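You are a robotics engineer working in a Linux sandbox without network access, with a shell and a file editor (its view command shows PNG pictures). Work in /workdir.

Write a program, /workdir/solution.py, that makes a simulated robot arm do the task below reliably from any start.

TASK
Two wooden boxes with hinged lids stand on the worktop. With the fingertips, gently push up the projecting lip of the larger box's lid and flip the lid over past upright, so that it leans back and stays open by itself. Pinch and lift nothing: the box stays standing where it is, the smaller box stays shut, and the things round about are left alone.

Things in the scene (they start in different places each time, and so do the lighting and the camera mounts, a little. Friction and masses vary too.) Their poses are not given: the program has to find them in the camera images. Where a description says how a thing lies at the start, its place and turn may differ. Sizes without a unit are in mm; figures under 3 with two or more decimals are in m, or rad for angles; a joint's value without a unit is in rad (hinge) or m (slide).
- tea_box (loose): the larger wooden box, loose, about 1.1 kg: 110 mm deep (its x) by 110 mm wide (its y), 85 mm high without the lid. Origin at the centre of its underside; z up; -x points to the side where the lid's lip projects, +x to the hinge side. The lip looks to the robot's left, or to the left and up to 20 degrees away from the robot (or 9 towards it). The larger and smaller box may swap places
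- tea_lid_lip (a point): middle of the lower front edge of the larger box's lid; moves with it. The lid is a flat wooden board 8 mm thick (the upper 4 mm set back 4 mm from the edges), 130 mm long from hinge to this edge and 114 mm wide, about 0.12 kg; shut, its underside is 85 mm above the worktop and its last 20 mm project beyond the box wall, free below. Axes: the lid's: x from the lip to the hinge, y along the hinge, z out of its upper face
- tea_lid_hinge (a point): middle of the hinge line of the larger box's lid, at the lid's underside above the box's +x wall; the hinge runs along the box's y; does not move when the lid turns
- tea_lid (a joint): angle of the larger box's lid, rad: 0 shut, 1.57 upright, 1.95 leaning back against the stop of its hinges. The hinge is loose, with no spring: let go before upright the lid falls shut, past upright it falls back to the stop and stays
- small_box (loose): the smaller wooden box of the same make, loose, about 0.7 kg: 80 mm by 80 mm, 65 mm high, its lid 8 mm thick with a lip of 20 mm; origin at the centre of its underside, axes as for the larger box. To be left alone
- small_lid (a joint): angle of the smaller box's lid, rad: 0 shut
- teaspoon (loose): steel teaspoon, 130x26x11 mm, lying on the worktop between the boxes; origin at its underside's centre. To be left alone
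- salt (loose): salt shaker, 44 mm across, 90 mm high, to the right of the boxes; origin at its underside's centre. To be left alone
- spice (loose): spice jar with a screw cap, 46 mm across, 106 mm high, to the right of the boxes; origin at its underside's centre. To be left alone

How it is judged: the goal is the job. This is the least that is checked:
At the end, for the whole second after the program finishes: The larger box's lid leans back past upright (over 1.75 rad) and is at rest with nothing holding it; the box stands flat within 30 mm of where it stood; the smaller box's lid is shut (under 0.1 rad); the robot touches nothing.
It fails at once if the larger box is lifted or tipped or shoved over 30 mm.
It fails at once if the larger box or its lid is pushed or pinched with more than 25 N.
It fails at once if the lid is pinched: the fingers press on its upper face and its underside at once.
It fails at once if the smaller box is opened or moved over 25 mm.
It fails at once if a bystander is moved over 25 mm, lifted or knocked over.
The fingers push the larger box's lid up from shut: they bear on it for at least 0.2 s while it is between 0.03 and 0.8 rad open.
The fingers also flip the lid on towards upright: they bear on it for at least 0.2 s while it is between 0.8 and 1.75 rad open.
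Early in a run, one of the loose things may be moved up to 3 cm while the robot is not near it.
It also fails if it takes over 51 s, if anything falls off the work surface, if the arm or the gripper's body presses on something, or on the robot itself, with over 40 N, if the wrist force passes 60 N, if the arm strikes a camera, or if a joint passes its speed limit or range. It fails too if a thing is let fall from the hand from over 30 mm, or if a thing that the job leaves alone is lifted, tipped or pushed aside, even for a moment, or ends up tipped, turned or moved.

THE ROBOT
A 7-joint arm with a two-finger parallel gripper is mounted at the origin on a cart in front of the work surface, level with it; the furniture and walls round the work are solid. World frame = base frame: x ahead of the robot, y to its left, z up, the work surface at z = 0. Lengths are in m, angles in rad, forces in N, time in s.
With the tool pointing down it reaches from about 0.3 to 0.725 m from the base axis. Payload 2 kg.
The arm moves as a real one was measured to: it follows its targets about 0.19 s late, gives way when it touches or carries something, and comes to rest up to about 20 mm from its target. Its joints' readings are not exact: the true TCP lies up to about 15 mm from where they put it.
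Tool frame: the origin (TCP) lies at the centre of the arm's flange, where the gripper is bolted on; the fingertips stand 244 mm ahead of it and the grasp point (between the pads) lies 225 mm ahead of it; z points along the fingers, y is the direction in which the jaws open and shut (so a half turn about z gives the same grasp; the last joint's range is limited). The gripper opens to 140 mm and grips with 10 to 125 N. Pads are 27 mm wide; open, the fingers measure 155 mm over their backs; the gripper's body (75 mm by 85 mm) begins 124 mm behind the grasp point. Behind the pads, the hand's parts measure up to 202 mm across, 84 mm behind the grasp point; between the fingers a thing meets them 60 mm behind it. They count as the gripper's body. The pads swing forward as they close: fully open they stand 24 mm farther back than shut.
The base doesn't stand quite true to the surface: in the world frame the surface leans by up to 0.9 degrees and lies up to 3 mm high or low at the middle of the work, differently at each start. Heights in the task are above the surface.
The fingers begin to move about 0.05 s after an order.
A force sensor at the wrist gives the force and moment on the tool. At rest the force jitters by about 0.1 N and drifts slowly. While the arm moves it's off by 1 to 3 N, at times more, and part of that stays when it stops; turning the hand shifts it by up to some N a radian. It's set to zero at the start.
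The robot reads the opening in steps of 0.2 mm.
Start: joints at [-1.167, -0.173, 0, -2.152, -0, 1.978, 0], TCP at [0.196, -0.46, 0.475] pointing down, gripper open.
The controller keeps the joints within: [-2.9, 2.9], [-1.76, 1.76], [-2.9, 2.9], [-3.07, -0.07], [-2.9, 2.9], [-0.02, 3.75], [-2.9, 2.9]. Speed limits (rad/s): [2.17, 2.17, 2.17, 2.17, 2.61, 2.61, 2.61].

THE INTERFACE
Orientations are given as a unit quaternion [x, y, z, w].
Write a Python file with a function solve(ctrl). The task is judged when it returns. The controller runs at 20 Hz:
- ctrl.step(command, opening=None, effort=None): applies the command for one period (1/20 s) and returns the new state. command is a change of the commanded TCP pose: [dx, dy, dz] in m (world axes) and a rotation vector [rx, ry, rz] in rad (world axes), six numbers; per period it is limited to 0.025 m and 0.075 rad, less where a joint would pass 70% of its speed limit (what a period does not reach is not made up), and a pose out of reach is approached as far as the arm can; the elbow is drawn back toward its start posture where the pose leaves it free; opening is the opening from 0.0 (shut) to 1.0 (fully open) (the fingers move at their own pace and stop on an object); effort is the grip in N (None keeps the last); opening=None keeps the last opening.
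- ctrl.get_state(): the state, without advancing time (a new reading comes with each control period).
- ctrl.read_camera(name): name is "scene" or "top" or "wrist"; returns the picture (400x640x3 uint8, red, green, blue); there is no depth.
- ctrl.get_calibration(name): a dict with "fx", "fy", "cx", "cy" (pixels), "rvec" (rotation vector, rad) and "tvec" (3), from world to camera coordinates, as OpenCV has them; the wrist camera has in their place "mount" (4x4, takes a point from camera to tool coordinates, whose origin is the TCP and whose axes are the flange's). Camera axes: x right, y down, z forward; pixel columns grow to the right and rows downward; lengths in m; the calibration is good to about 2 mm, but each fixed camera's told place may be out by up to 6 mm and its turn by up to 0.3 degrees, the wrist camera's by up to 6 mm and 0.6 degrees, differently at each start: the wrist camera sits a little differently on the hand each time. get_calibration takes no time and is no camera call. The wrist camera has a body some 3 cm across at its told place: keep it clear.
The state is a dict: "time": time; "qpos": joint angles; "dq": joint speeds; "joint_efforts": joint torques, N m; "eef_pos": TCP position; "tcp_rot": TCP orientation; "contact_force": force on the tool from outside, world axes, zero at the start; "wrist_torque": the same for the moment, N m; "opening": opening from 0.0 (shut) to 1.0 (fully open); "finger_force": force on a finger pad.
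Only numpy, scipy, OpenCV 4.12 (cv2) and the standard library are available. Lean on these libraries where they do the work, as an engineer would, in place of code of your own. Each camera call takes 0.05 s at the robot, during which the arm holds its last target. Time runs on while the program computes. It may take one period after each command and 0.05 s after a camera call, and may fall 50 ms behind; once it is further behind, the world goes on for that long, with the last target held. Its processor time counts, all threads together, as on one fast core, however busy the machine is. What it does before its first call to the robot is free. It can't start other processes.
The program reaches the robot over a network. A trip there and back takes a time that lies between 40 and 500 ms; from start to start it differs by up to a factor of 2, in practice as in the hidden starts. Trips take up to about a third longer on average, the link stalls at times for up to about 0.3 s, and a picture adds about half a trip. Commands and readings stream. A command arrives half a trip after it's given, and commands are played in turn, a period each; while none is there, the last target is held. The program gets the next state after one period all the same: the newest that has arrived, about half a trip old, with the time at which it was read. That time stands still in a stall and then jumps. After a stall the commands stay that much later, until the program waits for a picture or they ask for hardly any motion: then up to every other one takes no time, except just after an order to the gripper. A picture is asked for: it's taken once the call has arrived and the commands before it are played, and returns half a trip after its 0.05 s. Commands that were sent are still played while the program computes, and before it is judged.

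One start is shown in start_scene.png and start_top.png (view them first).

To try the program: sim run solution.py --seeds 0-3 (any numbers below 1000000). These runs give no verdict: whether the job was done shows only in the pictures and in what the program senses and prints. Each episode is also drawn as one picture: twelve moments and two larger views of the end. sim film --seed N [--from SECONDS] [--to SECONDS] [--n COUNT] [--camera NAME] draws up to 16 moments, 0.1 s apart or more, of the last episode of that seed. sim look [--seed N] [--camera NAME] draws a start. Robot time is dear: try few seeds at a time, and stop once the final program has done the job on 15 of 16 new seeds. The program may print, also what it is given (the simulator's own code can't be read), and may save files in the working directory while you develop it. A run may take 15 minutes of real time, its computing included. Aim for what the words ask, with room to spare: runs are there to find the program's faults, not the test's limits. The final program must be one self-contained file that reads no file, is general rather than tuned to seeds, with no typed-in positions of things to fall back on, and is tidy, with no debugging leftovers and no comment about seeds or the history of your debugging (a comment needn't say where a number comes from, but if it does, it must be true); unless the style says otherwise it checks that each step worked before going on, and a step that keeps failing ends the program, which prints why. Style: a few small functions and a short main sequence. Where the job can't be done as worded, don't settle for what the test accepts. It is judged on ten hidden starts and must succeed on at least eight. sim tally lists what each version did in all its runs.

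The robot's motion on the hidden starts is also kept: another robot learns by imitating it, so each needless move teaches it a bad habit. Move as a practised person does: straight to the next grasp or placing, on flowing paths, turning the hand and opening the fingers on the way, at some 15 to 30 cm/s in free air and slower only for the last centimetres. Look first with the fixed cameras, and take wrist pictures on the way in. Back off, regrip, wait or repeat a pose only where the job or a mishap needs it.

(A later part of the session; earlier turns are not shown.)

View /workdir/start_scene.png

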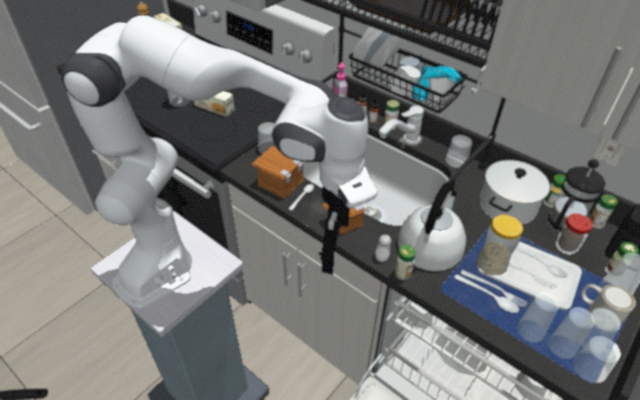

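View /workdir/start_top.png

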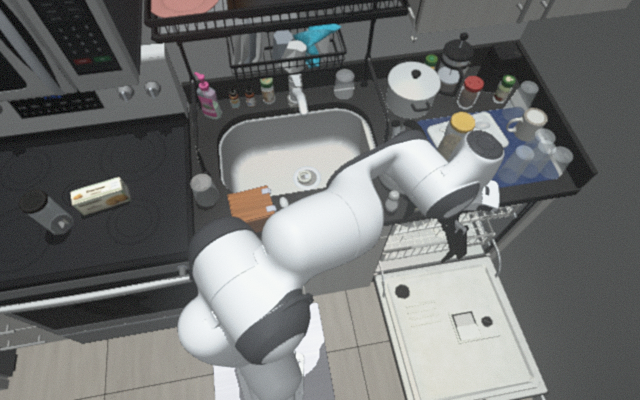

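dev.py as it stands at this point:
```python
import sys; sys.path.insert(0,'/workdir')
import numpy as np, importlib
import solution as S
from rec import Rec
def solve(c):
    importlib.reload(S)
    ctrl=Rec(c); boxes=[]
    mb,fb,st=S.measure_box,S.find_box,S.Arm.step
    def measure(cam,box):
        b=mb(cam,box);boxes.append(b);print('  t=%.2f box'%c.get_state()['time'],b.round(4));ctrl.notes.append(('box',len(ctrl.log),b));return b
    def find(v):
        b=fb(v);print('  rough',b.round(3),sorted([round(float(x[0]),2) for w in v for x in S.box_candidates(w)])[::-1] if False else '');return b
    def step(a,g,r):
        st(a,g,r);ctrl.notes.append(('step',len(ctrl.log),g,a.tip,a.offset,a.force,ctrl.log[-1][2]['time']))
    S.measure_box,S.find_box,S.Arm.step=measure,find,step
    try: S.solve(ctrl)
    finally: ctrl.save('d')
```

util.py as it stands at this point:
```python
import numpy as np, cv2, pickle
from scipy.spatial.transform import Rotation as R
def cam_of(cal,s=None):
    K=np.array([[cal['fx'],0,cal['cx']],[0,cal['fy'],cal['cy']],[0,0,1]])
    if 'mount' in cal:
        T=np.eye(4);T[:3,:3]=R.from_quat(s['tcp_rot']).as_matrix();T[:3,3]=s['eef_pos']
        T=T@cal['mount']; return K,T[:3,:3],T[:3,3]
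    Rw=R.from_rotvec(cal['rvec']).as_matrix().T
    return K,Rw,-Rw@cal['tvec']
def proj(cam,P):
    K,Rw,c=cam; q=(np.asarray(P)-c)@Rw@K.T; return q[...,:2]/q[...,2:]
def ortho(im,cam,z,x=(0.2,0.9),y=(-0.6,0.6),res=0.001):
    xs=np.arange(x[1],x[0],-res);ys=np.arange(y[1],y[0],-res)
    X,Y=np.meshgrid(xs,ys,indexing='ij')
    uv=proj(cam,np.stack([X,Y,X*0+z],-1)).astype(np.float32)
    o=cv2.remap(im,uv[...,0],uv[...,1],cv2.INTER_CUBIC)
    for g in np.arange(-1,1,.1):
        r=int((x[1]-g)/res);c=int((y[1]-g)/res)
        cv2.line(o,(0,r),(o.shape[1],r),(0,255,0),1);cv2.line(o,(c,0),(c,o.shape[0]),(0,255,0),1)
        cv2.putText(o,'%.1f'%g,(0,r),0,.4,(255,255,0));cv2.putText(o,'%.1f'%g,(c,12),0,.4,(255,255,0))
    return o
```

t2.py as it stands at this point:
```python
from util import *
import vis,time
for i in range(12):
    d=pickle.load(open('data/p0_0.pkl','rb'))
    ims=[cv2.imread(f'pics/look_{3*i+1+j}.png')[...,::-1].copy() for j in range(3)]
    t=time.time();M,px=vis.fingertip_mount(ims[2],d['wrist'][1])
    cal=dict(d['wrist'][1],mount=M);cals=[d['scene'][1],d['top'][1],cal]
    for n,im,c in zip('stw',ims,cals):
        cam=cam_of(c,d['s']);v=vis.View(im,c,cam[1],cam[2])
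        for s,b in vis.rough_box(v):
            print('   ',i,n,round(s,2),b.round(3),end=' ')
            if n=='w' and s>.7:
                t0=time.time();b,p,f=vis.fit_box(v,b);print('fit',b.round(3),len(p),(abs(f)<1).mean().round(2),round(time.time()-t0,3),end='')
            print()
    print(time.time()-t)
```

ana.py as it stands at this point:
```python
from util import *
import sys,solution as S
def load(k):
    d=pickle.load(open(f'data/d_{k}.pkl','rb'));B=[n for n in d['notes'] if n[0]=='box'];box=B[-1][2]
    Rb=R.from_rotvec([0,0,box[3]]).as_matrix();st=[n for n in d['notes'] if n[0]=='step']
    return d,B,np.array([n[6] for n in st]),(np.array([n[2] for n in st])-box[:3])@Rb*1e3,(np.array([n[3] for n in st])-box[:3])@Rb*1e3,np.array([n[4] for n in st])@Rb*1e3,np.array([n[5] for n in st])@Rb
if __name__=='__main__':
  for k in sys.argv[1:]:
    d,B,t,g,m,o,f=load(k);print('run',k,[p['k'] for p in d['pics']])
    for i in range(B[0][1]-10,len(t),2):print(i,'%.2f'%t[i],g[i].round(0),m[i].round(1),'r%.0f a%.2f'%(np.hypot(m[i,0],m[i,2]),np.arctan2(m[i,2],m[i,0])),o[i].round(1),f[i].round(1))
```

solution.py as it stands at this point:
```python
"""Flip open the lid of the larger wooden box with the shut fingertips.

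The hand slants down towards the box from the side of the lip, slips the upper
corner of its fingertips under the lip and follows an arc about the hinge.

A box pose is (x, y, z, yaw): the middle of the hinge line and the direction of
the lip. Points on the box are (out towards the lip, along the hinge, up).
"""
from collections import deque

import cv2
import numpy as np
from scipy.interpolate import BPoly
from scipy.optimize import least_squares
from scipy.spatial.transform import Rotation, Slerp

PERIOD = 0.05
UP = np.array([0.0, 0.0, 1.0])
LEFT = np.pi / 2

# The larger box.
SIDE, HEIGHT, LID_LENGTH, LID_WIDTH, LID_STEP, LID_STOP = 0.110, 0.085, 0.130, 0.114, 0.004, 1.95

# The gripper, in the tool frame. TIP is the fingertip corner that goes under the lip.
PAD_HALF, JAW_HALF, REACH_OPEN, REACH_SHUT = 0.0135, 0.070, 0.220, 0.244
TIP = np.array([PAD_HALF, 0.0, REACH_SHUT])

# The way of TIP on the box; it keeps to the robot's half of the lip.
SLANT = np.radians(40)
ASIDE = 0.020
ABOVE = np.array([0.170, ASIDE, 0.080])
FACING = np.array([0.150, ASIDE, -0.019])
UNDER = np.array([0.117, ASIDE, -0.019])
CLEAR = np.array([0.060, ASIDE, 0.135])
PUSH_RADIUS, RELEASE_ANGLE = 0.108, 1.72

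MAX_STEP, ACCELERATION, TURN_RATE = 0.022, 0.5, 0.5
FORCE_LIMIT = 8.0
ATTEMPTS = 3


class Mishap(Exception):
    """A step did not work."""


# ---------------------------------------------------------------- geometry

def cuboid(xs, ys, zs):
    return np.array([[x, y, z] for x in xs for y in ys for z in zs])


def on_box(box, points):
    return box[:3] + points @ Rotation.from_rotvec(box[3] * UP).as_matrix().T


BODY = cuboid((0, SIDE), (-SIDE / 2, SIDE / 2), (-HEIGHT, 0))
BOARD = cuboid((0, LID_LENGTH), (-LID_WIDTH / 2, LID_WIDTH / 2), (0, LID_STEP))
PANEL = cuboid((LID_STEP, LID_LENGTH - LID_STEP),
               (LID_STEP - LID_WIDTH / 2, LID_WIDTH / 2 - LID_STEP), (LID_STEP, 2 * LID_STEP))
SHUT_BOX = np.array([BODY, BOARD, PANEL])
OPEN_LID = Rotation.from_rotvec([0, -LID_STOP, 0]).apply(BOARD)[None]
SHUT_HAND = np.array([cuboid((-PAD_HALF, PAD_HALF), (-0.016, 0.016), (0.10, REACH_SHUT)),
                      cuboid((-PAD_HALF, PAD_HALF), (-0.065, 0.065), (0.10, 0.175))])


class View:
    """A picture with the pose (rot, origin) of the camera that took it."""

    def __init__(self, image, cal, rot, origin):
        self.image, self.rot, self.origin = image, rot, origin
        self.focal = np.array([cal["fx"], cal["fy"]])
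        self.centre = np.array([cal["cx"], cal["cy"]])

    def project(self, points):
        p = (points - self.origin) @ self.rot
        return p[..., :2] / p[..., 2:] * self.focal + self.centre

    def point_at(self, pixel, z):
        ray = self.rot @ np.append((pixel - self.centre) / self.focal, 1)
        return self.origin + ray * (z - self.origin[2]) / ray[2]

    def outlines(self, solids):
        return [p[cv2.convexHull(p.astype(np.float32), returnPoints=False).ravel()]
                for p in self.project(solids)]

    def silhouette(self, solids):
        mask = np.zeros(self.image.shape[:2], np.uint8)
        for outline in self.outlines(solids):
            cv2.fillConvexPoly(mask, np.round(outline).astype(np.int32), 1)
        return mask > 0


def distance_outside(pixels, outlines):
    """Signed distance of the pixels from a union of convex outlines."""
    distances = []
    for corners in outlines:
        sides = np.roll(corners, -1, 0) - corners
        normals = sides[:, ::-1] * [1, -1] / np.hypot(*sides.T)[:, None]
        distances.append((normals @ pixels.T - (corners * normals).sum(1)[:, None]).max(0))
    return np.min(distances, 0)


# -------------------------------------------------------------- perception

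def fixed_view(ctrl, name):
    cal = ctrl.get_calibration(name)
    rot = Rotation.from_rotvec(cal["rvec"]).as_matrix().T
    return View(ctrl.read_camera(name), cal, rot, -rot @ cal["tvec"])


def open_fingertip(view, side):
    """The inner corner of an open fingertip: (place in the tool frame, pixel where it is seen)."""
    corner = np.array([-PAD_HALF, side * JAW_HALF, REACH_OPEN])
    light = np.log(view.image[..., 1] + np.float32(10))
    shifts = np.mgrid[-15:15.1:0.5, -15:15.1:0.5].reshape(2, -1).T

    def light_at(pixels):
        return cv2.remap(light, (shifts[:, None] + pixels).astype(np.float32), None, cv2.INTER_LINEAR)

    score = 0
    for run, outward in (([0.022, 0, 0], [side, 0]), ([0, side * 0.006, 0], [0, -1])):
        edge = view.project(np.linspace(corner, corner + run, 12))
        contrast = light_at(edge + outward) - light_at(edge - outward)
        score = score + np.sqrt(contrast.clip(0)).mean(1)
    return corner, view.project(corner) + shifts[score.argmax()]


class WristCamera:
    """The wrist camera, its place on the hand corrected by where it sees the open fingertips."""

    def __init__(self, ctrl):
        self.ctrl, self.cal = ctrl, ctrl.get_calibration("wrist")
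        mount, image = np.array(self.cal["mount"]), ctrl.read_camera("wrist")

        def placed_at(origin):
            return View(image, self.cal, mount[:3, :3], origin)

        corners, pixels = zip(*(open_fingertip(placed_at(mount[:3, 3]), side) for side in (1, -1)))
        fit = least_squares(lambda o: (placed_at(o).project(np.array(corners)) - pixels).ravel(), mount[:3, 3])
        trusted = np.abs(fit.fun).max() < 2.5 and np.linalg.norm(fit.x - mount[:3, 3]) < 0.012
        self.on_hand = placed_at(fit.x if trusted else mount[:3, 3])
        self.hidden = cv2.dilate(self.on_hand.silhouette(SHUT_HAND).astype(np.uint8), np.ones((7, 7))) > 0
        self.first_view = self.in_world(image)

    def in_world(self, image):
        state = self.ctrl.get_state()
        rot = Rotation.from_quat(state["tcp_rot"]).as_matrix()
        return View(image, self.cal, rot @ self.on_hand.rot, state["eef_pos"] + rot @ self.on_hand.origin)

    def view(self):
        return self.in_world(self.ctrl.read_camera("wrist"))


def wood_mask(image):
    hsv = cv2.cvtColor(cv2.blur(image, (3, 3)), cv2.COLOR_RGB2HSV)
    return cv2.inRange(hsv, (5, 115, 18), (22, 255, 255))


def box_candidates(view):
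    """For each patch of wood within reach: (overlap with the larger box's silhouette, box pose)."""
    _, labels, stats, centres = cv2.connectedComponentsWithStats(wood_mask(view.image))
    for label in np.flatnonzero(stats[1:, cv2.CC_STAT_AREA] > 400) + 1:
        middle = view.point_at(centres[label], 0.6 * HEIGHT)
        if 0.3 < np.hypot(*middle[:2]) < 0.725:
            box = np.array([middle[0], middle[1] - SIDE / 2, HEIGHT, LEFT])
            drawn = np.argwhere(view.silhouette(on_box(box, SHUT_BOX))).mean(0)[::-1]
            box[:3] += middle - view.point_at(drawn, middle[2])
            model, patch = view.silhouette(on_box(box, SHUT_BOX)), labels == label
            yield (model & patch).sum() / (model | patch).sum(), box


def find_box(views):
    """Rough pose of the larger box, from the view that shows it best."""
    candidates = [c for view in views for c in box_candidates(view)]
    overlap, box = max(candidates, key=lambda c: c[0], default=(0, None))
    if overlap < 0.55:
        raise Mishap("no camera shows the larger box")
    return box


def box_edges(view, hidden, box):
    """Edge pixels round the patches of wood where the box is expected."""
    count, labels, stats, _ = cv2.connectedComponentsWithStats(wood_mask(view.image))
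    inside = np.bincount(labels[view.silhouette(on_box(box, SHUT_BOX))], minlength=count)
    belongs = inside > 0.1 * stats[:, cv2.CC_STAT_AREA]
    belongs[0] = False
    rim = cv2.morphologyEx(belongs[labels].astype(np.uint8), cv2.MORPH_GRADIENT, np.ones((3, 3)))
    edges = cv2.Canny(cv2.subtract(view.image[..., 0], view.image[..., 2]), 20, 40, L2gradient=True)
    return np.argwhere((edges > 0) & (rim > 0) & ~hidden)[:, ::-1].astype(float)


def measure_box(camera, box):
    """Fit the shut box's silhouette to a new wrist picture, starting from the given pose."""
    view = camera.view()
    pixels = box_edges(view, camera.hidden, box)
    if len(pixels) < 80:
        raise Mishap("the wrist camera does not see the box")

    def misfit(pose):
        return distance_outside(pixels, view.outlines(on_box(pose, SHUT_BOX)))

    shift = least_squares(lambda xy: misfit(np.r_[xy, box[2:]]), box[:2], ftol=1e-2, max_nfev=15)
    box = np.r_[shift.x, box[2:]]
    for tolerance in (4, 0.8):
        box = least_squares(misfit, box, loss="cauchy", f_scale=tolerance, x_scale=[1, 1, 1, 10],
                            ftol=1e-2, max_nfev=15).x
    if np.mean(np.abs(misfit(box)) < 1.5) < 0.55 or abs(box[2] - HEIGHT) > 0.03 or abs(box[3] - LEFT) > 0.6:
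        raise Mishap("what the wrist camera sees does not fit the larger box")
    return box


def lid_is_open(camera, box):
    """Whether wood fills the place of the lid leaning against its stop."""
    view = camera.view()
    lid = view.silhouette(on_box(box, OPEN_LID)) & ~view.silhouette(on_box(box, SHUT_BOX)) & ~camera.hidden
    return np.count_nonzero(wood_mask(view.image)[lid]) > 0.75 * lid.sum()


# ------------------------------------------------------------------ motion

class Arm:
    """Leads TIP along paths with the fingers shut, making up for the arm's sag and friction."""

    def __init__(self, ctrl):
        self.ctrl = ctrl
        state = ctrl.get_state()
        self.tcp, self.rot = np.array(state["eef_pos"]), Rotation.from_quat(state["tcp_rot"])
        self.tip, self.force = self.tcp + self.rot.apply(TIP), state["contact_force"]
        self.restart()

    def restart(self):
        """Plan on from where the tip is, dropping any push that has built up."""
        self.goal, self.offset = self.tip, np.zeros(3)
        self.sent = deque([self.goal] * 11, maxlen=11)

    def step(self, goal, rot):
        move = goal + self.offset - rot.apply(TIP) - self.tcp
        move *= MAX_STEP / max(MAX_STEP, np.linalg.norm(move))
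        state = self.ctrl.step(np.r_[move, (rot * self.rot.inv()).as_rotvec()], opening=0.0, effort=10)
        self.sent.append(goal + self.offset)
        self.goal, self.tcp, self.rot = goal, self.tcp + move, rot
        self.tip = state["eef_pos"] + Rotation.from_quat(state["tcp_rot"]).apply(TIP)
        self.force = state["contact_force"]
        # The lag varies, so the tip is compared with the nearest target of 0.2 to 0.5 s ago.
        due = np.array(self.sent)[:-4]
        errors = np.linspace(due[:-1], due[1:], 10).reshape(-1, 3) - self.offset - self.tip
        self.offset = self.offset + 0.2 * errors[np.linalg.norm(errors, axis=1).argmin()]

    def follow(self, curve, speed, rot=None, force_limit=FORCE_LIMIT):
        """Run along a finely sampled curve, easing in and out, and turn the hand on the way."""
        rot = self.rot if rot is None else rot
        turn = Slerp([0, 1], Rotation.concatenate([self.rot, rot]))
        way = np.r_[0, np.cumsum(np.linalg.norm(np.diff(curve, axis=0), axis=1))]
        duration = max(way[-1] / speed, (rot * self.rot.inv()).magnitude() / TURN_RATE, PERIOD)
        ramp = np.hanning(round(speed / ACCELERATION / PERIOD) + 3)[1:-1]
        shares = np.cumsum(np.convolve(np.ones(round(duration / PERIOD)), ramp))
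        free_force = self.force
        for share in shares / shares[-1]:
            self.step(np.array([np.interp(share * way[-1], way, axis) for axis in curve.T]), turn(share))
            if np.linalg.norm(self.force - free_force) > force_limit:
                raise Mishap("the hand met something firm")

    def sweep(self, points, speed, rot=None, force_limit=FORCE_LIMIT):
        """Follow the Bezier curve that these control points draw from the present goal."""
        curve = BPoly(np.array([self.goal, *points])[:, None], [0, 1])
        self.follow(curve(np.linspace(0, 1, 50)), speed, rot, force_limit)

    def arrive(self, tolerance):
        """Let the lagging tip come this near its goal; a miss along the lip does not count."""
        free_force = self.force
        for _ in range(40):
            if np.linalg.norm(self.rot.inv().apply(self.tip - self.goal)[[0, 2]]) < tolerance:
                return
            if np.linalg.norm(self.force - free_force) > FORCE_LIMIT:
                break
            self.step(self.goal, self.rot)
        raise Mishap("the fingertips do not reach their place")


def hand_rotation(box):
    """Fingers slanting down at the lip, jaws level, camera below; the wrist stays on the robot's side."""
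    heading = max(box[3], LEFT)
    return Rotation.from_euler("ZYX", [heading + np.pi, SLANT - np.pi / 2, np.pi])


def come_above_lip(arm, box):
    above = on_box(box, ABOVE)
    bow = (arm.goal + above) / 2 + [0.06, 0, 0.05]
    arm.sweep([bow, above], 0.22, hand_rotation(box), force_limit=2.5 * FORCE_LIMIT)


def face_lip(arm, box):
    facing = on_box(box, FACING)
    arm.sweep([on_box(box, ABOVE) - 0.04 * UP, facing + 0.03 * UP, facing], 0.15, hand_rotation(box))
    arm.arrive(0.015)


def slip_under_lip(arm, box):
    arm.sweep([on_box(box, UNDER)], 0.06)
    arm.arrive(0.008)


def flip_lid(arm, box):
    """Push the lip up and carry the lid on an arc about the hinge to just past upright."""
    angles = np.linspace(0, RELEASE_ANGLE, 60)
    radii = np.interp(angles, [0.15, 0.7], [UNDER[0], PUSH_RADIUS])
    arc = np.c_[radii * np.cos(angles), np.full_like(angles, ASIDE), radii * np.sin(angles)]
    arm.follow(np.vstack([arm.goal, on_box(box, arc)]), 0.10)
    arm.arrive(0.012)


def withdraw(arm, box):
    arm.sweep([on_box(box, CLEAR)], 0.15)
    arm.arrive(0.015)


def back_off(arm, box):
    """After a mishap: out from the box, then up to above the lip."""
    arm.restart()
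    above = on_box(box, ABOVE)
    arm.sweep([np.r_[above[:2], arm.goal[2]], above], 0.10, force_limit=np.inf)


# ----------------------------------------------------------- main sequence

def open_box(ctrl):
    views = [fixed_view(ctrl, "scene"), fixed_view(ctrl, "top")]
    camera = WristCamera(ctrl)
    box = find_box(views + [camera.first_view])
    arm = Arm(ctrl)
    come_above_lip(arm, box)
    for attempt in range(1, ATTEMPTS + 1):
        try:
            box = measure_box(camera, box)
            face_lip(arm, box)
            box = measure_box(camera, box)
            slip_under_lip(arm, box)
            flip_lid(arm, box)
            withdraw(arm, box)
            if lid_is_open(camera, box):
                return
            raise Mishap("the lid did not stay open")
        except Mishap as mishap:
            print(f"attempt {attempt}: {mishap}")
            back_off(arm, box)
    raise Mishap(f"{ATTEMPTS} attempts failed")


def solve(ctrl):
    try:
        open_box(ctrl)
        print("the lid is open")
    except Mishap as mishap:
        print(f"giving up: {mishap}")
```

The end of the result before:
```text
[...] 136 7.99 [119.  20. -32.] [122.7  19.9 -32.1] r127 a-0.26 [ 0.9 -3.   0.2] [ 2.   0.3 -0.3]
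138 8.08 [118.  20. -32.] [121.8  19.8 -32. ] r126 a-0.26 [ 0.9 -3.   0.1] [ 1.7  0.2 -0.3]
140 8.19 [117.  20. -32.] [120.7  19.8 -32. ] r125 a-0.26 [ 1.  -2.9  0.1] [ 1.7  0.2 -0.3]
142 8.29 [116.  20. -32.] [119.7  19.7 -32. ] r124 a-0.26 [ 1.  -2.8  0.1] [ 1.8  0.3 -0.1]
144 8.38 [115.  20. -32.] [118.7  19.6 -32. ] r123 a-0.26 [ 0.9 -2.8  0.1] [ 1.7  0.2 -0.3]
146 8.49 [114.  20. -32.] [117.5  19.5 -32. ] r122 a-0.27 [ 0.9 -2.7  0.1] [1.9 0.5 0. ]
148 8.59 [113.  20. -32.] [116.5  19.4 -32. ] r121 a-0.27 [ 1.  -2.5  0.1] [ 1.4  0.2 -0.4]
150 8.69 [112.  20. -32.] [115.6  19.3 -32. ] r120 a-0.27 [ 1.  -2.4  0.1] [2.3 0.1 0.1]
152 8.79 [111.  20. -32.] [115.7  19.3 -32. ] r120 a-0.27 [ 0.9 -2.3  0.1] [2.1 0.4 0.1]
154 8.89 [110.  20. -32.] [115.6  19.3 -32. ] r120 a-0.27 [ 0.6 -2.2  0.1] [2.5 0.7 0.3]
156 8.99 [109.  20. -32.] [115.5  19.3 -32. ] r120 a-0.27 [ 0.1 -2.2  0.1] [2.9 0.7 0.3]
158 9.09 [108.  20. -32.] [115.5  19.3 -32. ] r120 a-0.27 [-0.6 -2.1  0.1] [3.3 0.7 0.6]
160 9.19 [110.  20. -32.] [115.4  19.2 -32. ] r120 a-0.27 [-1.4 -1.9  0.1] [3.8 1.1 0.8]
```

```bash
cd /workdir; python3 - <<'E'
s=open('solution.py').read()
a=s.index('# The gripper, in the tool frame');b=s.index('PUSH_RADIUS, RELEASE')
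s=s[:a]+'''# The gripper, in the tool frame. TIP is the fingertip corner that goes under the lip;
# it makes contact LEAD sooner than the wrist camera predicts.
PAD_HALF, JAW_HALF, REACH_OPEN, REACH_SHUT = 0.0135, 0.070, 0.220, 0.244
SLANT, LEAD = np.radians(40), 0.0035
TIP = np.array([PAD_HALF + LEAD * np.sin(SLANT), 0.0, REACH_SHUT + LEAD * np.cos(SLANT)])

# The way of TIP on the box; it keeps to the robot's half of the lip.
ASIDE = 0.020
ABOVE = np.array([0.167, ASIDE, 0.080])
FACING = np.array([0.148, ASIDE, -0.017])
UNDER = np.array([0.116, ASIDE, -0.024])
CLEAR = np.array([0.055, ASIDE, 0.135])
'''+s[b:]
open('solution.py','w').write(s)
E
cat > summ.py <<'E'
from ana import *
for k in sys.argv[1:]:
    d,B,t,g,m,o,f=load(k);i0=B[-1][1]
    r=np.hypot(m[:,0],m[:,2]);a=np.arctan2(m[:,2],m[:,0]);I=np.arange(len(t))
    ia=I[I>i0][np.argmax(a[I>i0])]
    low=(I>i0)&(I<ia)&(m[:,2]<0)&(m[:,0]<130);arc=(I>i0)&(I<ia)&(a>0)
    gap=-m[:,2]-(130-m[:,0])*.84; ic=I[(I>i0)&(gap<0)&(m[:,0]<130)][0]
    v=np.linalg.norm(np.diff(m,axis=0),axis=1)/np.maximum(np.diff(t),.01)
    still=np.diff(t)[(v<12)&(I[1:]>10)].sum()
    dl=(B[-1][2]-B[-2][2])
    print(k,'T %.1f'%t[-1],'min u %.0f'%m[low,0].min(),'contact u,z',m[ic,[0,2]].round(0),'r %.0f..%.0f'%(r[arc].min(),r[arc].max()),'r@<.4 %.0f'%r[arc&(a<.4)].max(),'amax %.2f'%a[ia],'side %.0f..%.0f'%(m[arc,1].min(),m[arc,1].max()),'dF %.1f'%np.linalg.norm(f[i0:]-f[i0],axis=1).max(),'still %.1f'%still,'A-B',(dl[:3]*1e3).round(1),'maxgap %.2f'%np.diff(t).max(), 'Ftransit %.1f'%np.linalg.norm(f[:B[0][1]],axis=1).max())
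E
sim run dev.py --seeds 4-7; python3 summ.py 5 6 7 8
```

```text
seed 4: ran (11.66 s)
  peaks (forces smoothed over 0.04 s; joint_speed as a share of its limit): {'wrist_N': 2.4, 'joint_speed': 0.59}
  printed:
      rough [4.640e-01 1.000e-03 8.500e-02 1.571e+00] 
      t=4.53 box [ 0.4572 -0.0081  0.0933  1.2463]
      t=5.94 box [ 0.4563 -0.0075  0.0905  1.2543]
    the lid is open
    saved d 6
seed 5: ran (9.78 s)
  peaks (forces smoothed over 0.04 s; joint_speed as a share of its limit): {'wrist_N': 2.04, 'joint_speed': 0.54}
  printed:
      rough [ 0.452 -0.319  0.085  1.571] 
      t=2.92 box [ 0.4766 -0.3126  0.0897  1.7495]
      t=4.19 box [ 0.4718 -0.3113  0.0864  1.7324]
    the lid is open
    saved d 5
seed 6: ran (11.51 s)
  peaks (forces smoothed over 0.04 s; joint_speed as a share of its limit): {'wrist_N': 1.86, 'joint_speed': 0.58}
  printed:
      rough [0.459 0.007 0.085 1.571] 
      t=4.39 box [ 0.4798 -0.0157  0.0933  1.6696]
      t=5.70 box [ 0.4764 -0.0148  0.0928  1.6657]
    the lid is open
    saved d 7
seed 7: ran (10.27 s)
  peaks (forces smoothed over 0.04 s; joint_speed as a share of its limit): {'wrist_N': 2.01, 'joint_speed': 0.55}
  printed:
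      rough [ 0.467 -0.265  0.085  1.571] 
      t=3.25 box [ 0.4835 -0.2607  0.0923  1.6287]
      t=4.44 box [ 0.4794 -0.2645  0.0908  1.6113]
    the lid is open
    saved d 8
seed 4 drawn, picture: /workdir/pics/film_13_4.png
seed 5 drawn, picture: /workdir/pics/film_13_5.png
seed 6 drawn, picture: /workdir/pics/film_13_6.png
seed 7 drawn, picture: /workdir/pics/film_13_7.png
4 run
5 T 8.3 min u 113 contact u,z [114.  -9.] r 106..113 r@<.4 113 amax 1.69 side 11..29 dF 1.8 still 0.5 A-B [-4.8  1.3 -3.3] maxgap 0.27 Ftransit 3.2
6 T 10.1 min u 120 contact u,z [123.  -6.] r 106..123 r@<.4 123 amax 1.78 side 10..26 dF 3.0 still 0.5 A-B [-0.8  0.6 -2.8] maxgap 0.62 Ftransit 2.3
7 T 9.9 min u 117 contact u,z [117.  -9.] r 107..117 r@<.4 117 amax 1.71 side 9..28 dF 1.8 still 0.8 A-B [-3.4  0.9 -0.5] maxgap 0.29 Ftransit 2.2
8 T 8.7 min u 115 contact u,z [116.  -8.] r 105..114 r@<.4 114 amax 1.71 side 10..31 dF 2.3 still 0.6 A-B [-4.1 -3.7 -1.5] maxgap 0.24 Ftransit 2.5
```

```bash
cd /workdir; cat > endfit.py <<'E'
from ana import *
from scipy.optimize import least_squares
class Fake:
    def __init__(s,p): s.p=p
    def get_calibration(s,n): return s.p['cal']
    def read_camera(s,n): return s.p['im']
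    def get_state(s): return s.p['s']
T=[]
for k in sys.argv[1:]:
    d,B,*_=load(k);P=[p for p in d['pics'] if p['name']=='wrist'];f=Fake(P[0]);c=S.WristCamera(f);box=B[-1][2]
    row=[]
    for p,b in zip(P[1:3],B):
        f.p=p;v=c.view();px=S.box_edges(v,c.hidden,b[2]);e=S.distance_outside(px,v.outlines(S.on_box(b[2],S.SHUT_BOX)));row.append((len(px),round(float(np.mean(abs(e)<1.5)),2)))
    f.p=P[-1];v=c.view();px=S.box_edges(v,c.hidden,box)
    def sol(p):
        r=R.from_rotvec([0,-p[4],0]);return S.on_box(p[:4],np.array([S.BODY,r.apply(S.BOARD),r.apply(S.PANEL)]))
    p=np.r_[box,1.9]
    for tol in(4,.8):p=least_squares(lambda p:S.distance_outside(px,v.outlines(sol(p))),p,loss='cauchy',f_scale=tol,x_scale=[1,1,1,10,10]).x
    lid=v.silhouette(S.on_box(box,S.OPEN_LID))&~v.silhouette(S.on_box(box,S.SHUT_BOX))&~c.hidden
    print(k,'shift',((p-np.r_[box,0])[:3]*1e3).round(1),'dyaw %.3f lid %.2f'%(p[3]-box[3],p[4]),'wood %.2f of %d'%((S.wood_mask(v.image)[lid]>0).mean(),lid.sum()),row)
E
python3 endfit.py 0 1 5 6 7 8
mkdir -p looks; for s in $(seq 100 129); do for c in scene top wrist; do p=$(sim look --seed $s --camera $c | sed 's/picture: //'); mv $p looks/${s}_$c.png; done; done
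cat > t7.py <<'E'
from util import *
import solution as S
d=pickle.load(open('data/p0_0.pkl','rb'))
class Fake:
    def __init__(s,k): s.k=k
    def get_calibration(s,n): return d[n][1]
    def read_camera(s,n): return cv2.imread(f'looks/{s.k}_{n}.png')[...,::-1].copy()
    def get_state(s): return d['s']
T=[]
for k in range(100,130):
    f=Fake(k);c=S.WristCamera(f);V=[S.fixed_view(f,'scene'),S.fixed_view(f,'top'),c.first_view]
    C=sorted([(round(float(o),2),n,b[:2].round(2).tolist()) for v,n in zip(V,'stw') for o,b in S.box_candidates(v)])[::-1]
    other=[x for x in C if abs(x[2][1]-C[0][2][1])>.12]
    print(k,((c.on_hand.origin-d['wrist'][1]['mount'][:3,3])*1e3).round(1),C[0],'rival',other[:1])
    im=c.first_view.image.copy()
    for s in(1,-1): cv2.circle(im,tuple(np.round(c.on_hand.project(np.array([-.0135,s*.07,.22]))).astype(int)),1,(255,0,0),-1)
    T.append(np.hstack([V[0].image[120:270,230:400],im[200:275,160:220].repeat(2,0).repeat(2,1),im[200:275,365:425].repeat(2,0).repeat(2,1)]))
cv2.imwrite('m.png',np.vstack([np.hstack(T[i:i+5]) for i in range(0,30,5)])[...,::-1])
E
python3 t7.py
```

View /workdir/m.png

```text
0 shift [-4.8 -3.  -1.1] dyaw -0.007 lid 1.93 wood 0.93 of 6518 [(235, 1.0), (167, 1.0)]
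1 shift [ 3.8 -0.9  1.8] dyaw -0.007 lid 1.99 wood 0.95 of 6837 [(292, 0.92), (213, 1.0)]
5 shift [-0.3 -1.1  5.9] dyaw 0.016 lid 1.93 wood 0.97 of 6299 [(272, 0.94), (177, 1.0)]
6 shift [ 2.1 -0.4  3.8] dyaw -0.007 lid 1.97 wood 0.96 of 6203 [(299, 0.92), (203, 1.0)]
7 shift [ 1.1 -1.9  0.1] dyaw 0.005 lid 1.91 wood 0.98 of 7520 [(235, 1.0), (188, 1.0)]
8 shift [-0.1  0.6  3.9] dyaw 0.015 lid 1.96 wood 0.99 of 6598 [(275, 0.92), (193, 0.99)]
100 [-4.4 -1.1  2.5] (0.82, 's', [0.49, 0.05]) rival [(0.48, 'w', [0.44, -0.42])]
101 [-4.5 -0.3  3.5] (0.86, 'w', [0.44, -0.32]) rival [(0.4, 's', [0.44, -0.0])]
102 [ 1.1 -1.3 -3.4] (0.78, 's', [0.42, -0.01]) rival [(0.47, 'w', [0.44, -0.37])]
103 [-3.9  1.9  1.3] (0.9, 'w', [0.44, -0.42]) rival [(0.44, 's', [0.43, -0.0])]
104 [-4.1 -1.9  2.9] (0.82, 's', [0.43, 0.02]) rival [(0.47, 'w', [0.44, -0.42])]
105 [0.1 4.5 3.5] (0.77, 's', [0.43, 0.0]) rival [(0.46, 'w', [0.45, -0.34])]
106 [-0.8 -0.4  4.2] (0.8, 'w', [0.45, -0.38]) rival [(0.5, 's', [0.42, -0.05])]
107 [-0.8  0.3  0.2] (0.78, 's', [0.45, 0.03]) rival [(0.45, 'w', [0.46, -0.3])]
108 [-5.2 -1.6 -2.1] (0.81, 's', [0.46, 0.06]) rival [(0.44, 'w', [0.45, -0.38])]
109 [0.6 4.9 2.9] (0.89, 'w', [0.45, -0.35]) rival [(0.4, 's', [0.43, -0.11])]
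110 [-4.4 -0.9  4.5] (0.88, 'w', [0.45, -0.34]) rival [(0.44, 's', [0.44, -0.03])]
111 [-3.1  0.3  2.2] (0.86, 's', [0.43, 0.02]) rival [(0.48, 'w', [0.44, -0.33])]
112 [-0.4  2.6  3.1] (0.8, 's', [0.42, 0.01]) rival [(0.43, 'w', [0.44, -0.33])]
113 [4.  0.4 2.7] (0.79, 's', [0.41, -0.06]) rival [(0.48, 'w', [0.47, -0.3])]
114 [-3.1 -0.8 -1.4] (0.84, 'w', [0.44, -0.31]) rival [(0.45, 's', [0.48, -0.04])]
115 [ 2.1 -1.3 -3.6] (0.86, 'w', [0.45, -0.32]) rival [(0.41, 's', [0.45, -0.12])]
116 [ 4.3 -3.9  1.1] (0.81, 's', [0.48, 0.02]) rival [(0.48, 'w', [0.45, -0.44])]
117 [ 1.4 -0.  -2.9] (0.77, 't', [0.48, 0.0]) rival [(0.48, 'w', [0.43, -0.39])]
118 [-0.8 -2.7  0.2] (0.83, 'w', [0.45, -0.36]) rival [(0.39, 's', [0.43, 0.02])]
119 [-7.3  0.9  4.6] (0.8, 's', [0.41, 0.02]) rival [(0.46, 'w', [0.45, -0.37])]
120 [ 0.4 -3.7  0.9] (0.8, 's', [0.43, 0.03]) rival [(0.41, 'w', [0.43, -0.34])]
121 [2.  2.8 4.1] (0.82, 's', [0.44, -0.11]) rival [(0.48, 'w', [0.43, -0.39])]
122 [-2.4 -0.1 -1.6] (0.82, 's', [0.41, 0.01]) rival [(0.41, 'w', [0.43, -0.3])]
123 [-2.4 -1.6  4.1] (0.9, 'w', [0.46, -0.35]) rival [(0.42, 's', [0.4, 0.01])]
124 [-4.5 -0.4 -0.1] (0.88, 'w', [0.45, -0.36]) rival [(0.4, 't', [0.46, -0.08])]
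125 [-1.   1.   2.8] (0.78, 's', [0.47, -0.04]) rival [(0.46, 'w', [0.46, -0.3])]
126 [-2.2 -2.3  1.5] (0.79, 's', [0.4, 0.04]) rival [(0.45, 'w', [0.42, -0.43])]
127 [-2.8 -3.2 -0.5] (0.74, 's', [0.42, -0.03]) rival [(0.46, 'w', [0.45, -0.43])]
128 [3.1 2.2 2.4] (0.85, 'w', [0.45, -0.33]) rival [(0.43, 's', [0.43, -0.1])]
129 [-3.9 -3.4 -0.7] (0.82, 'w', [0.46, -0.26]) rival [(0.47, 's', [0.41, 0.06])]
```

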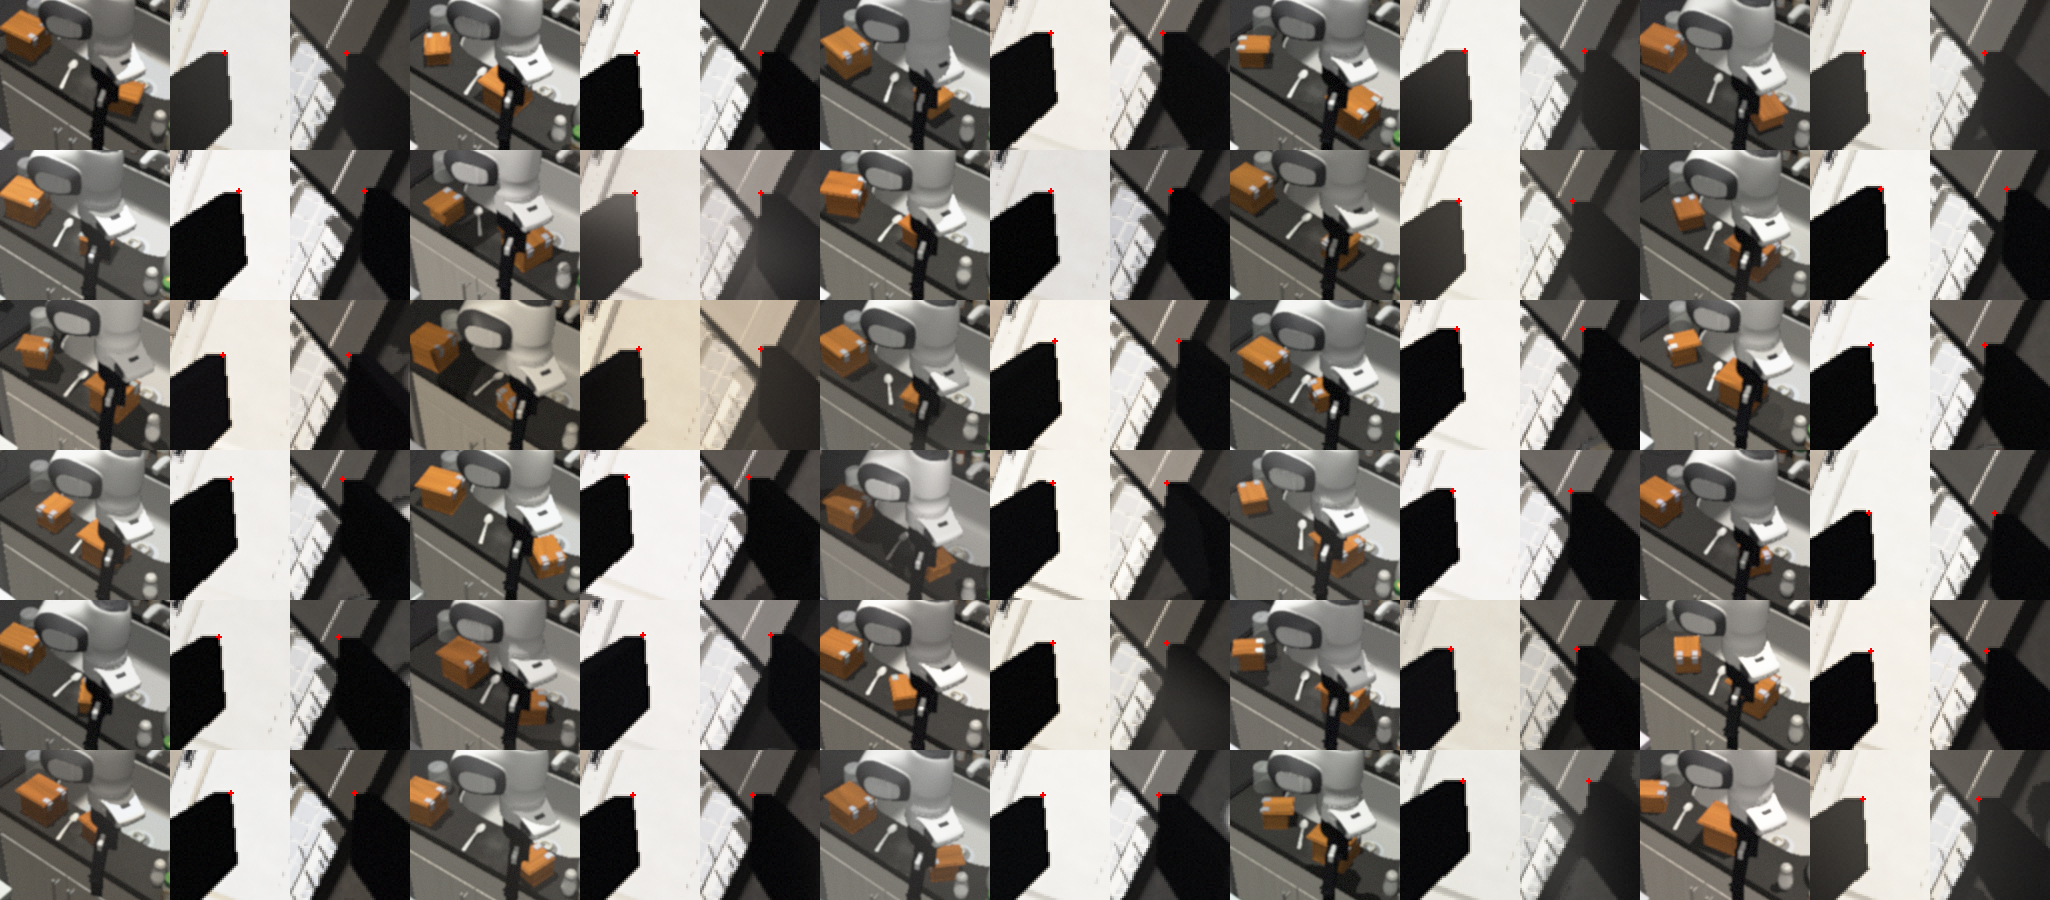

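```bash
cd /workdir; for n in a b; do cat > probe3$n.py <<E
import sys; sys.path.insert(0,'/workdir')
import numpy as np
import solution as S, dev
def solve(c):
    import importlib; importlib.reload(S)
    mb=S.measure_box;n=[0]
    def bad(cam,box):
        b=mb(cam,box);n[0]+=1
        if '$n'=='a' and n[0]==2: b=b+[0,.02,0,0]
        if '$n'=='b' and n[0]==1: b=b-[0,.03,0,0]
        return b
    S.measure_box=bad
    dev.importlib=type('x',(),{'reload':staticmethod(lambda m:m)})
    dev.solve(c)
E
done; sim run probe3a.py --seeds 111; sim run probe3b.py --seeds 117; python3 ana.py 10 | sed -n 1,50p
python3 - <<'E'
from util import *
import solution as S
T=[]
for k in (9,10):
    P=[p['im'] for p in pickle.load(open(f'data/d_{k}.pkl','rb'))['pics'] if p['name']=='wrist']
    r=[]
    for im in (P[1],P[2],P[-1]):
        o=im.copy();cv2.drawContours(o,cv2.findContours(S.wood_mask(im),cv2.RETR_LIST,1)[0],-1,(0,255,0),1);r.append(o)
    T.append(np.hstack(r))
    h=cv2.cvtColor(cv2.blur(P[1],(3,3)),cv2.COLOR_RGB2HSV);m=S.wood_mask(P[1])>0
    print(np.percentile(h[m],[2,10,50,90,98],axis=0).T, np.percentile(h[:200][~cv2.dilate(m.astype(np.uint8),np.ones((7,7)))[:200].astype(bool)][:,1],[50,90,99]))
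cv2.imwrite('m.png',np.vstack(T)[...,::-1])
E
```

View /workdir/m.png

```text
seed 111: ran (19.24 s)
  peaks (forces smoothed over 0.04 s; joint_speed as a share of its limit): {'wrist_N': 2.19, 'joint_speed': 0.58}
  printed:
      rough [0.446 0.056 0.085 1.571] 
      t=4.67 box [0.4675 0.0438 0.089  1.6627]
      t=5.97 box [0.4622 0.0685 0.0898 1.6493]
    attempt 1: the lid did not stay open
      t=12.12 box [0.4641 0.0471 0.0869 1.6602]
      t=13.53 box [0.4617 0.0481 0.0907 1.6426]
    the lid is open
    saved d 9
seed 111 drawn, picture: /workdir/pics/film_14_111.png
1 run
seed 117: ran (13.69 s)
  peaks (forces smoothed over 0.04 s; joint_speed as a share of its limit): {'wrist_N': 16.02, 'joint_speed': 0.57}
  printed:
      rough [0.447 0.005 0.085 1.571] 
      t=4.34 box [ 0.4663 -0.0357  0.0935  1.6589]
    attempt 1: the hand met something firm
      t=6.54 box [ 0.4651 -0.0058  0.1012  1.6831]
      t=7.79 box [ 0.4634 -0.0097  0.0932  1.64  ]
    the lid is open
    saved d 10
seed 117 drawn, picture: /workdir/pics/film_15_117.png
1 run
run 10 [0, 0, 0, 72, 112, 133, 220]
62 3.68 [138.  35.  83.] [73.2 57.5 92.3] r118 a0.90 [-1.1 -3.6  4.4] [-0.6  1.6  1.3]
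64 3.79 [157.  30.  78.] [95.6 48.8 86.8] r129 a0.74 [-1.  -3.8  5.7] [-0.6  1.4  0.9]
66 3.88 [173.  27.  75.] [114.5  41.2  84.3] r142 a0.63 [-0.6 -3.5  6.2] [-0.2  1.2  0.9]
68 3.99 [182.  25.  72.] [137.7  34.3  82.5] r161 a0.54 [-0.5 -3.1  5.7] [-0.2  0.9  1.8]
70 4.08 [184.  24.  72.] [156.   29.6  81.7] r176 a0.48 [-0.6 -2.9  4.6] [0.7 0.5 1.5]
72 4.39 [184.  24.  72.] [182.6  21.8  74.9] r197 a0.39 [-0.8 -2.4  3.8] [0.5 1.  0.9]
74 4.49 [181.  24.  69.] [181.6  20.9  74. ] r196 a0.39 [-0.6 -1.5  3.9] [0.4 1.1 1.3]
76 4.58 [172.  23.  63.] [181.   20.6  73.5] r195 a0.39 [-0.4 -0.7  4.3] [0.3 1.  1.4]
78 4.68 [161.  23.  53.] [180.9  20.9  72.4] r195 a0.38 [-0.1 -0.3  4.8] [0.5 0.8 1.6]
80 4.79 [150.  23.  43.] [179.   22.4  70.8] r193 a0.38 [ 0.5 -0.4  4.1] [1.4 1.1 2.1]
82 4.88 [140.  22.  32.] [173.3  23.6  66.5] r186 a0.37 [ 0.9 -0.7  3.5] [1.  1.3 2.6]
84 4.98 [131.  22.  19.] [163.5  23.1  57.7] r173 a0.34 [ 1.  -0.8  3.5] [0.6 1.7 1.8]
86 5.08 [125.  22.   5.] [152.5  22.7  46.5] r159 a0.30 [ 0.8 -0.6  3.6] [0.5 0.8 1.3]
88 5.18 [122.  22.  -8.] [141.8  22.5  34.8] r146 a0.24 [ 0.9 -0.6  3.8] [-0.1  0.3  2.1]
90 5.28 [121.  22. -15.] [132.9  22.5  23. ] r135 a0.17 [ 1.1 -0.8  3.6] [-0.1  0.7  1.1]
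92 5.39 [121.  22. -17.] [126.7  22.6  11.7] r127 a0.09 [ 1.3 -1.1  3.5] [ 6.2  3.2 20.4]
94 5.48 [129.  23.  12.] [126.5  22.5  12.1] r127 a0.10 [ 0.1  0.  -0.2] [ 3.7  2.2 16.6]
96 5.59 [134.  22.  18.] [126.6  22.3  12.5] r127 a0.10 [ 0.1  0.1 -0.3] [ 2.8  2.7 13.1]
98 5.69 [137.  22.  27.] [127.2  22.6  14.2] r128 a0.11 [ 0.2  0.1 -1. ] [-0.2  1.   1.6]
100 5.78 [138.  22.  37.] [128.8  22.3  15.5] r130 a0.12 [ 0.5  0.1 -1.5] [0.1 0.5 1.1]
102 5.89 [139.  22.  46.] [130.6  20.6  19.4] r132 a0.15 [ 1.2  0.6 -1.9] [-0.2  1.2  1.2]
104 5.98 [140.  22.  56.] [132.3  18.3  24.6] r135 a0.18 [ 1.9  1.6 -2.2] [0.2 1.4 1.5]
106 6.08 [140.  22.  66.] [134.3  17.1  32. ] r138 a0.23 [ 2.3  2.9 -2.4] [0.  1.1 1.6]
108 6.18 [140.  22.  75.] [136.6  17.2  40.2] r142 a0.29 [ 2.4  3.7 -2.3] [0.7 0.6 1. ]
110 6.28 [140.  22.  80.] [139.   18.2  48.6] r147 a0.34 [ 2.2  4.  -2.2] [0.1 0.6 1.6]
112 6.59 [141.  22.  80.] [143.   21.5  70. ] r159 a0.46 [ 1.5  3.8 -2.1] [0.1 1.  2. ]
114 6.68 [143.  22.  77.] [143.3  22.   70.9] r160 a0.46 [ 0.7  3.6 -2.1] [0.2 0.8 1.9]
116 6.78 [149.  23.  69.] [143.3  22.2  70.9] r160 a0.46 [ 0.3  3.3 -2.1] [0.2 0.6 1.6]
118 6.89 [155.  24.  56.] [143.3  22.2  70.8] r160 a0.46 [-0.   3.2 -1.3] [0.  0.3 1.8]
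120 6.98 [157.  24.  41.] [144.2  22.9  69.5] r160 a0.45 [ 1.1  3.3 -0.5] [-0.1  0.5  2.3]
122 7.08 [156.  24.  27.] [147.5  25.8  64.3] r161 a0.41 [ 1.8  2.7 -0.2] [0.7 0.4 2.4]
124 7.19 [153.  24.  13.] [152.9  31.2  53.9] r162 a0.34 [ 2.   0.6 -0.3] [1.1 0.9 1.6]
126 7.29 [151.  24.  -0.] [157.4  34.2  42.3] r163 a0.26 [ 1.4 -1.9 -0.5] [0.9 1.  1.3]
128 7.38 [151.  24.  -8.] [159.5  34.1  30.6] r162 a0.19 [ 0.3 -3.5 -0.5] [0.9 0.6 1.9]
130 7.48 [151.  24.  -9.] [158.6  32.1  17.2] r159 a0.11 [-0.7 -4.2 -0.3] [0.3 1.2 1.9]
132 7.59 [151.  24.  -9.] [154.9  29.2   4.4] r155 a0.03 [-1.  -4.3 -0.2] [-0.1  0.5  0.7]
134 7.89 [148.  24. -10.] [147.4  24.3  -4.2] r147 a-0.03 [ 1.  -3.6 -1. ] [0.6 0.6 1.9]
136 7.99 [143.  23. -12.] [147.5  24.1  -4.3] r148 a-0.03 [ 2.2 -3.  -1.5] [0.3 0.7 1.5]
138 8.09 [137.  23. -15.] [147.7  24.   -4.5] r148 a-0.03 [ 2.9 -2.7 -2. ] [0.6 1.1 1.7]
140 8.20 [132.  22. -17.] [147.3  23.7  -5.5] r147 a-0.04 [ 3.  -2.9 -2.7] [0.7 0.9 2.3]
142 8.29 [127.  21. -19.] [145.   23.6  -7.2] r145 a-0.05 [ 3.1 -3.1 -2.8] [0.5 0.6 1.9]
144 8.39 [121.  21. -22.] [140.9  23.4  -9.7] r141 a-0.07 [ 3.4 -3.2 -3.1] [0.1 1.1 1.6]
146 8.49 [117.  20. -24.] [135.9  23.  -12.6] r136 a-0.09 [ 3.6 -3.2 -3.4] [0.3 1.4 1.5]
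148 8.59 [116.  20. -24.] [130.5  22.2 -15.4] r131 a-0.12 [ 3.8 -3.1 -3.7] [-0.   1.1  1.5]
150 8.69 [116.  20. -24.] [125.2  21.4 -18. ] r126 a-0.14 [ 3.9 -3.1 -3.9] [0.3 0.8 2. ]
152 8.79 [116.  20. -24.] [121.1  21.1 -19.9] r123 a-0.16 [ 4.1 -3.2 -4.1] [-0.2  0.9  1.3]
154 8.89 [116.  20. -22.] [119.4  21.2 -20.9] r121 a-0.17 [ 4.2 -3.4 -4.1] [-0.1  0.5  1.4]
156 9.00 [116.  20. -14.] [119.5  21.1 -21.2] r121 a-0.18 [ 3.2 -3.6 -4.6] [0.2 0.8 1.4]
158 9.10 [116.  20.  -4.] [119.6  21.1 -21.3] r121 a-0.18 [ 2.2 -3.9 -4.9] [0.1 0.7 1.5]
[[ 10.   13.   13.   14.   18. ]
 [124.  161.  177.  184.  186. ]
 [ 92.  124.  145.  176.1 237. ]] [20. 42. 61.]
[[ 12.  13.  14.  16.  17.]
 [125. 168. 181. 183. 184.]
 [ 82. 133. 149. 234. 239.]] [12. 26. 44.]
```

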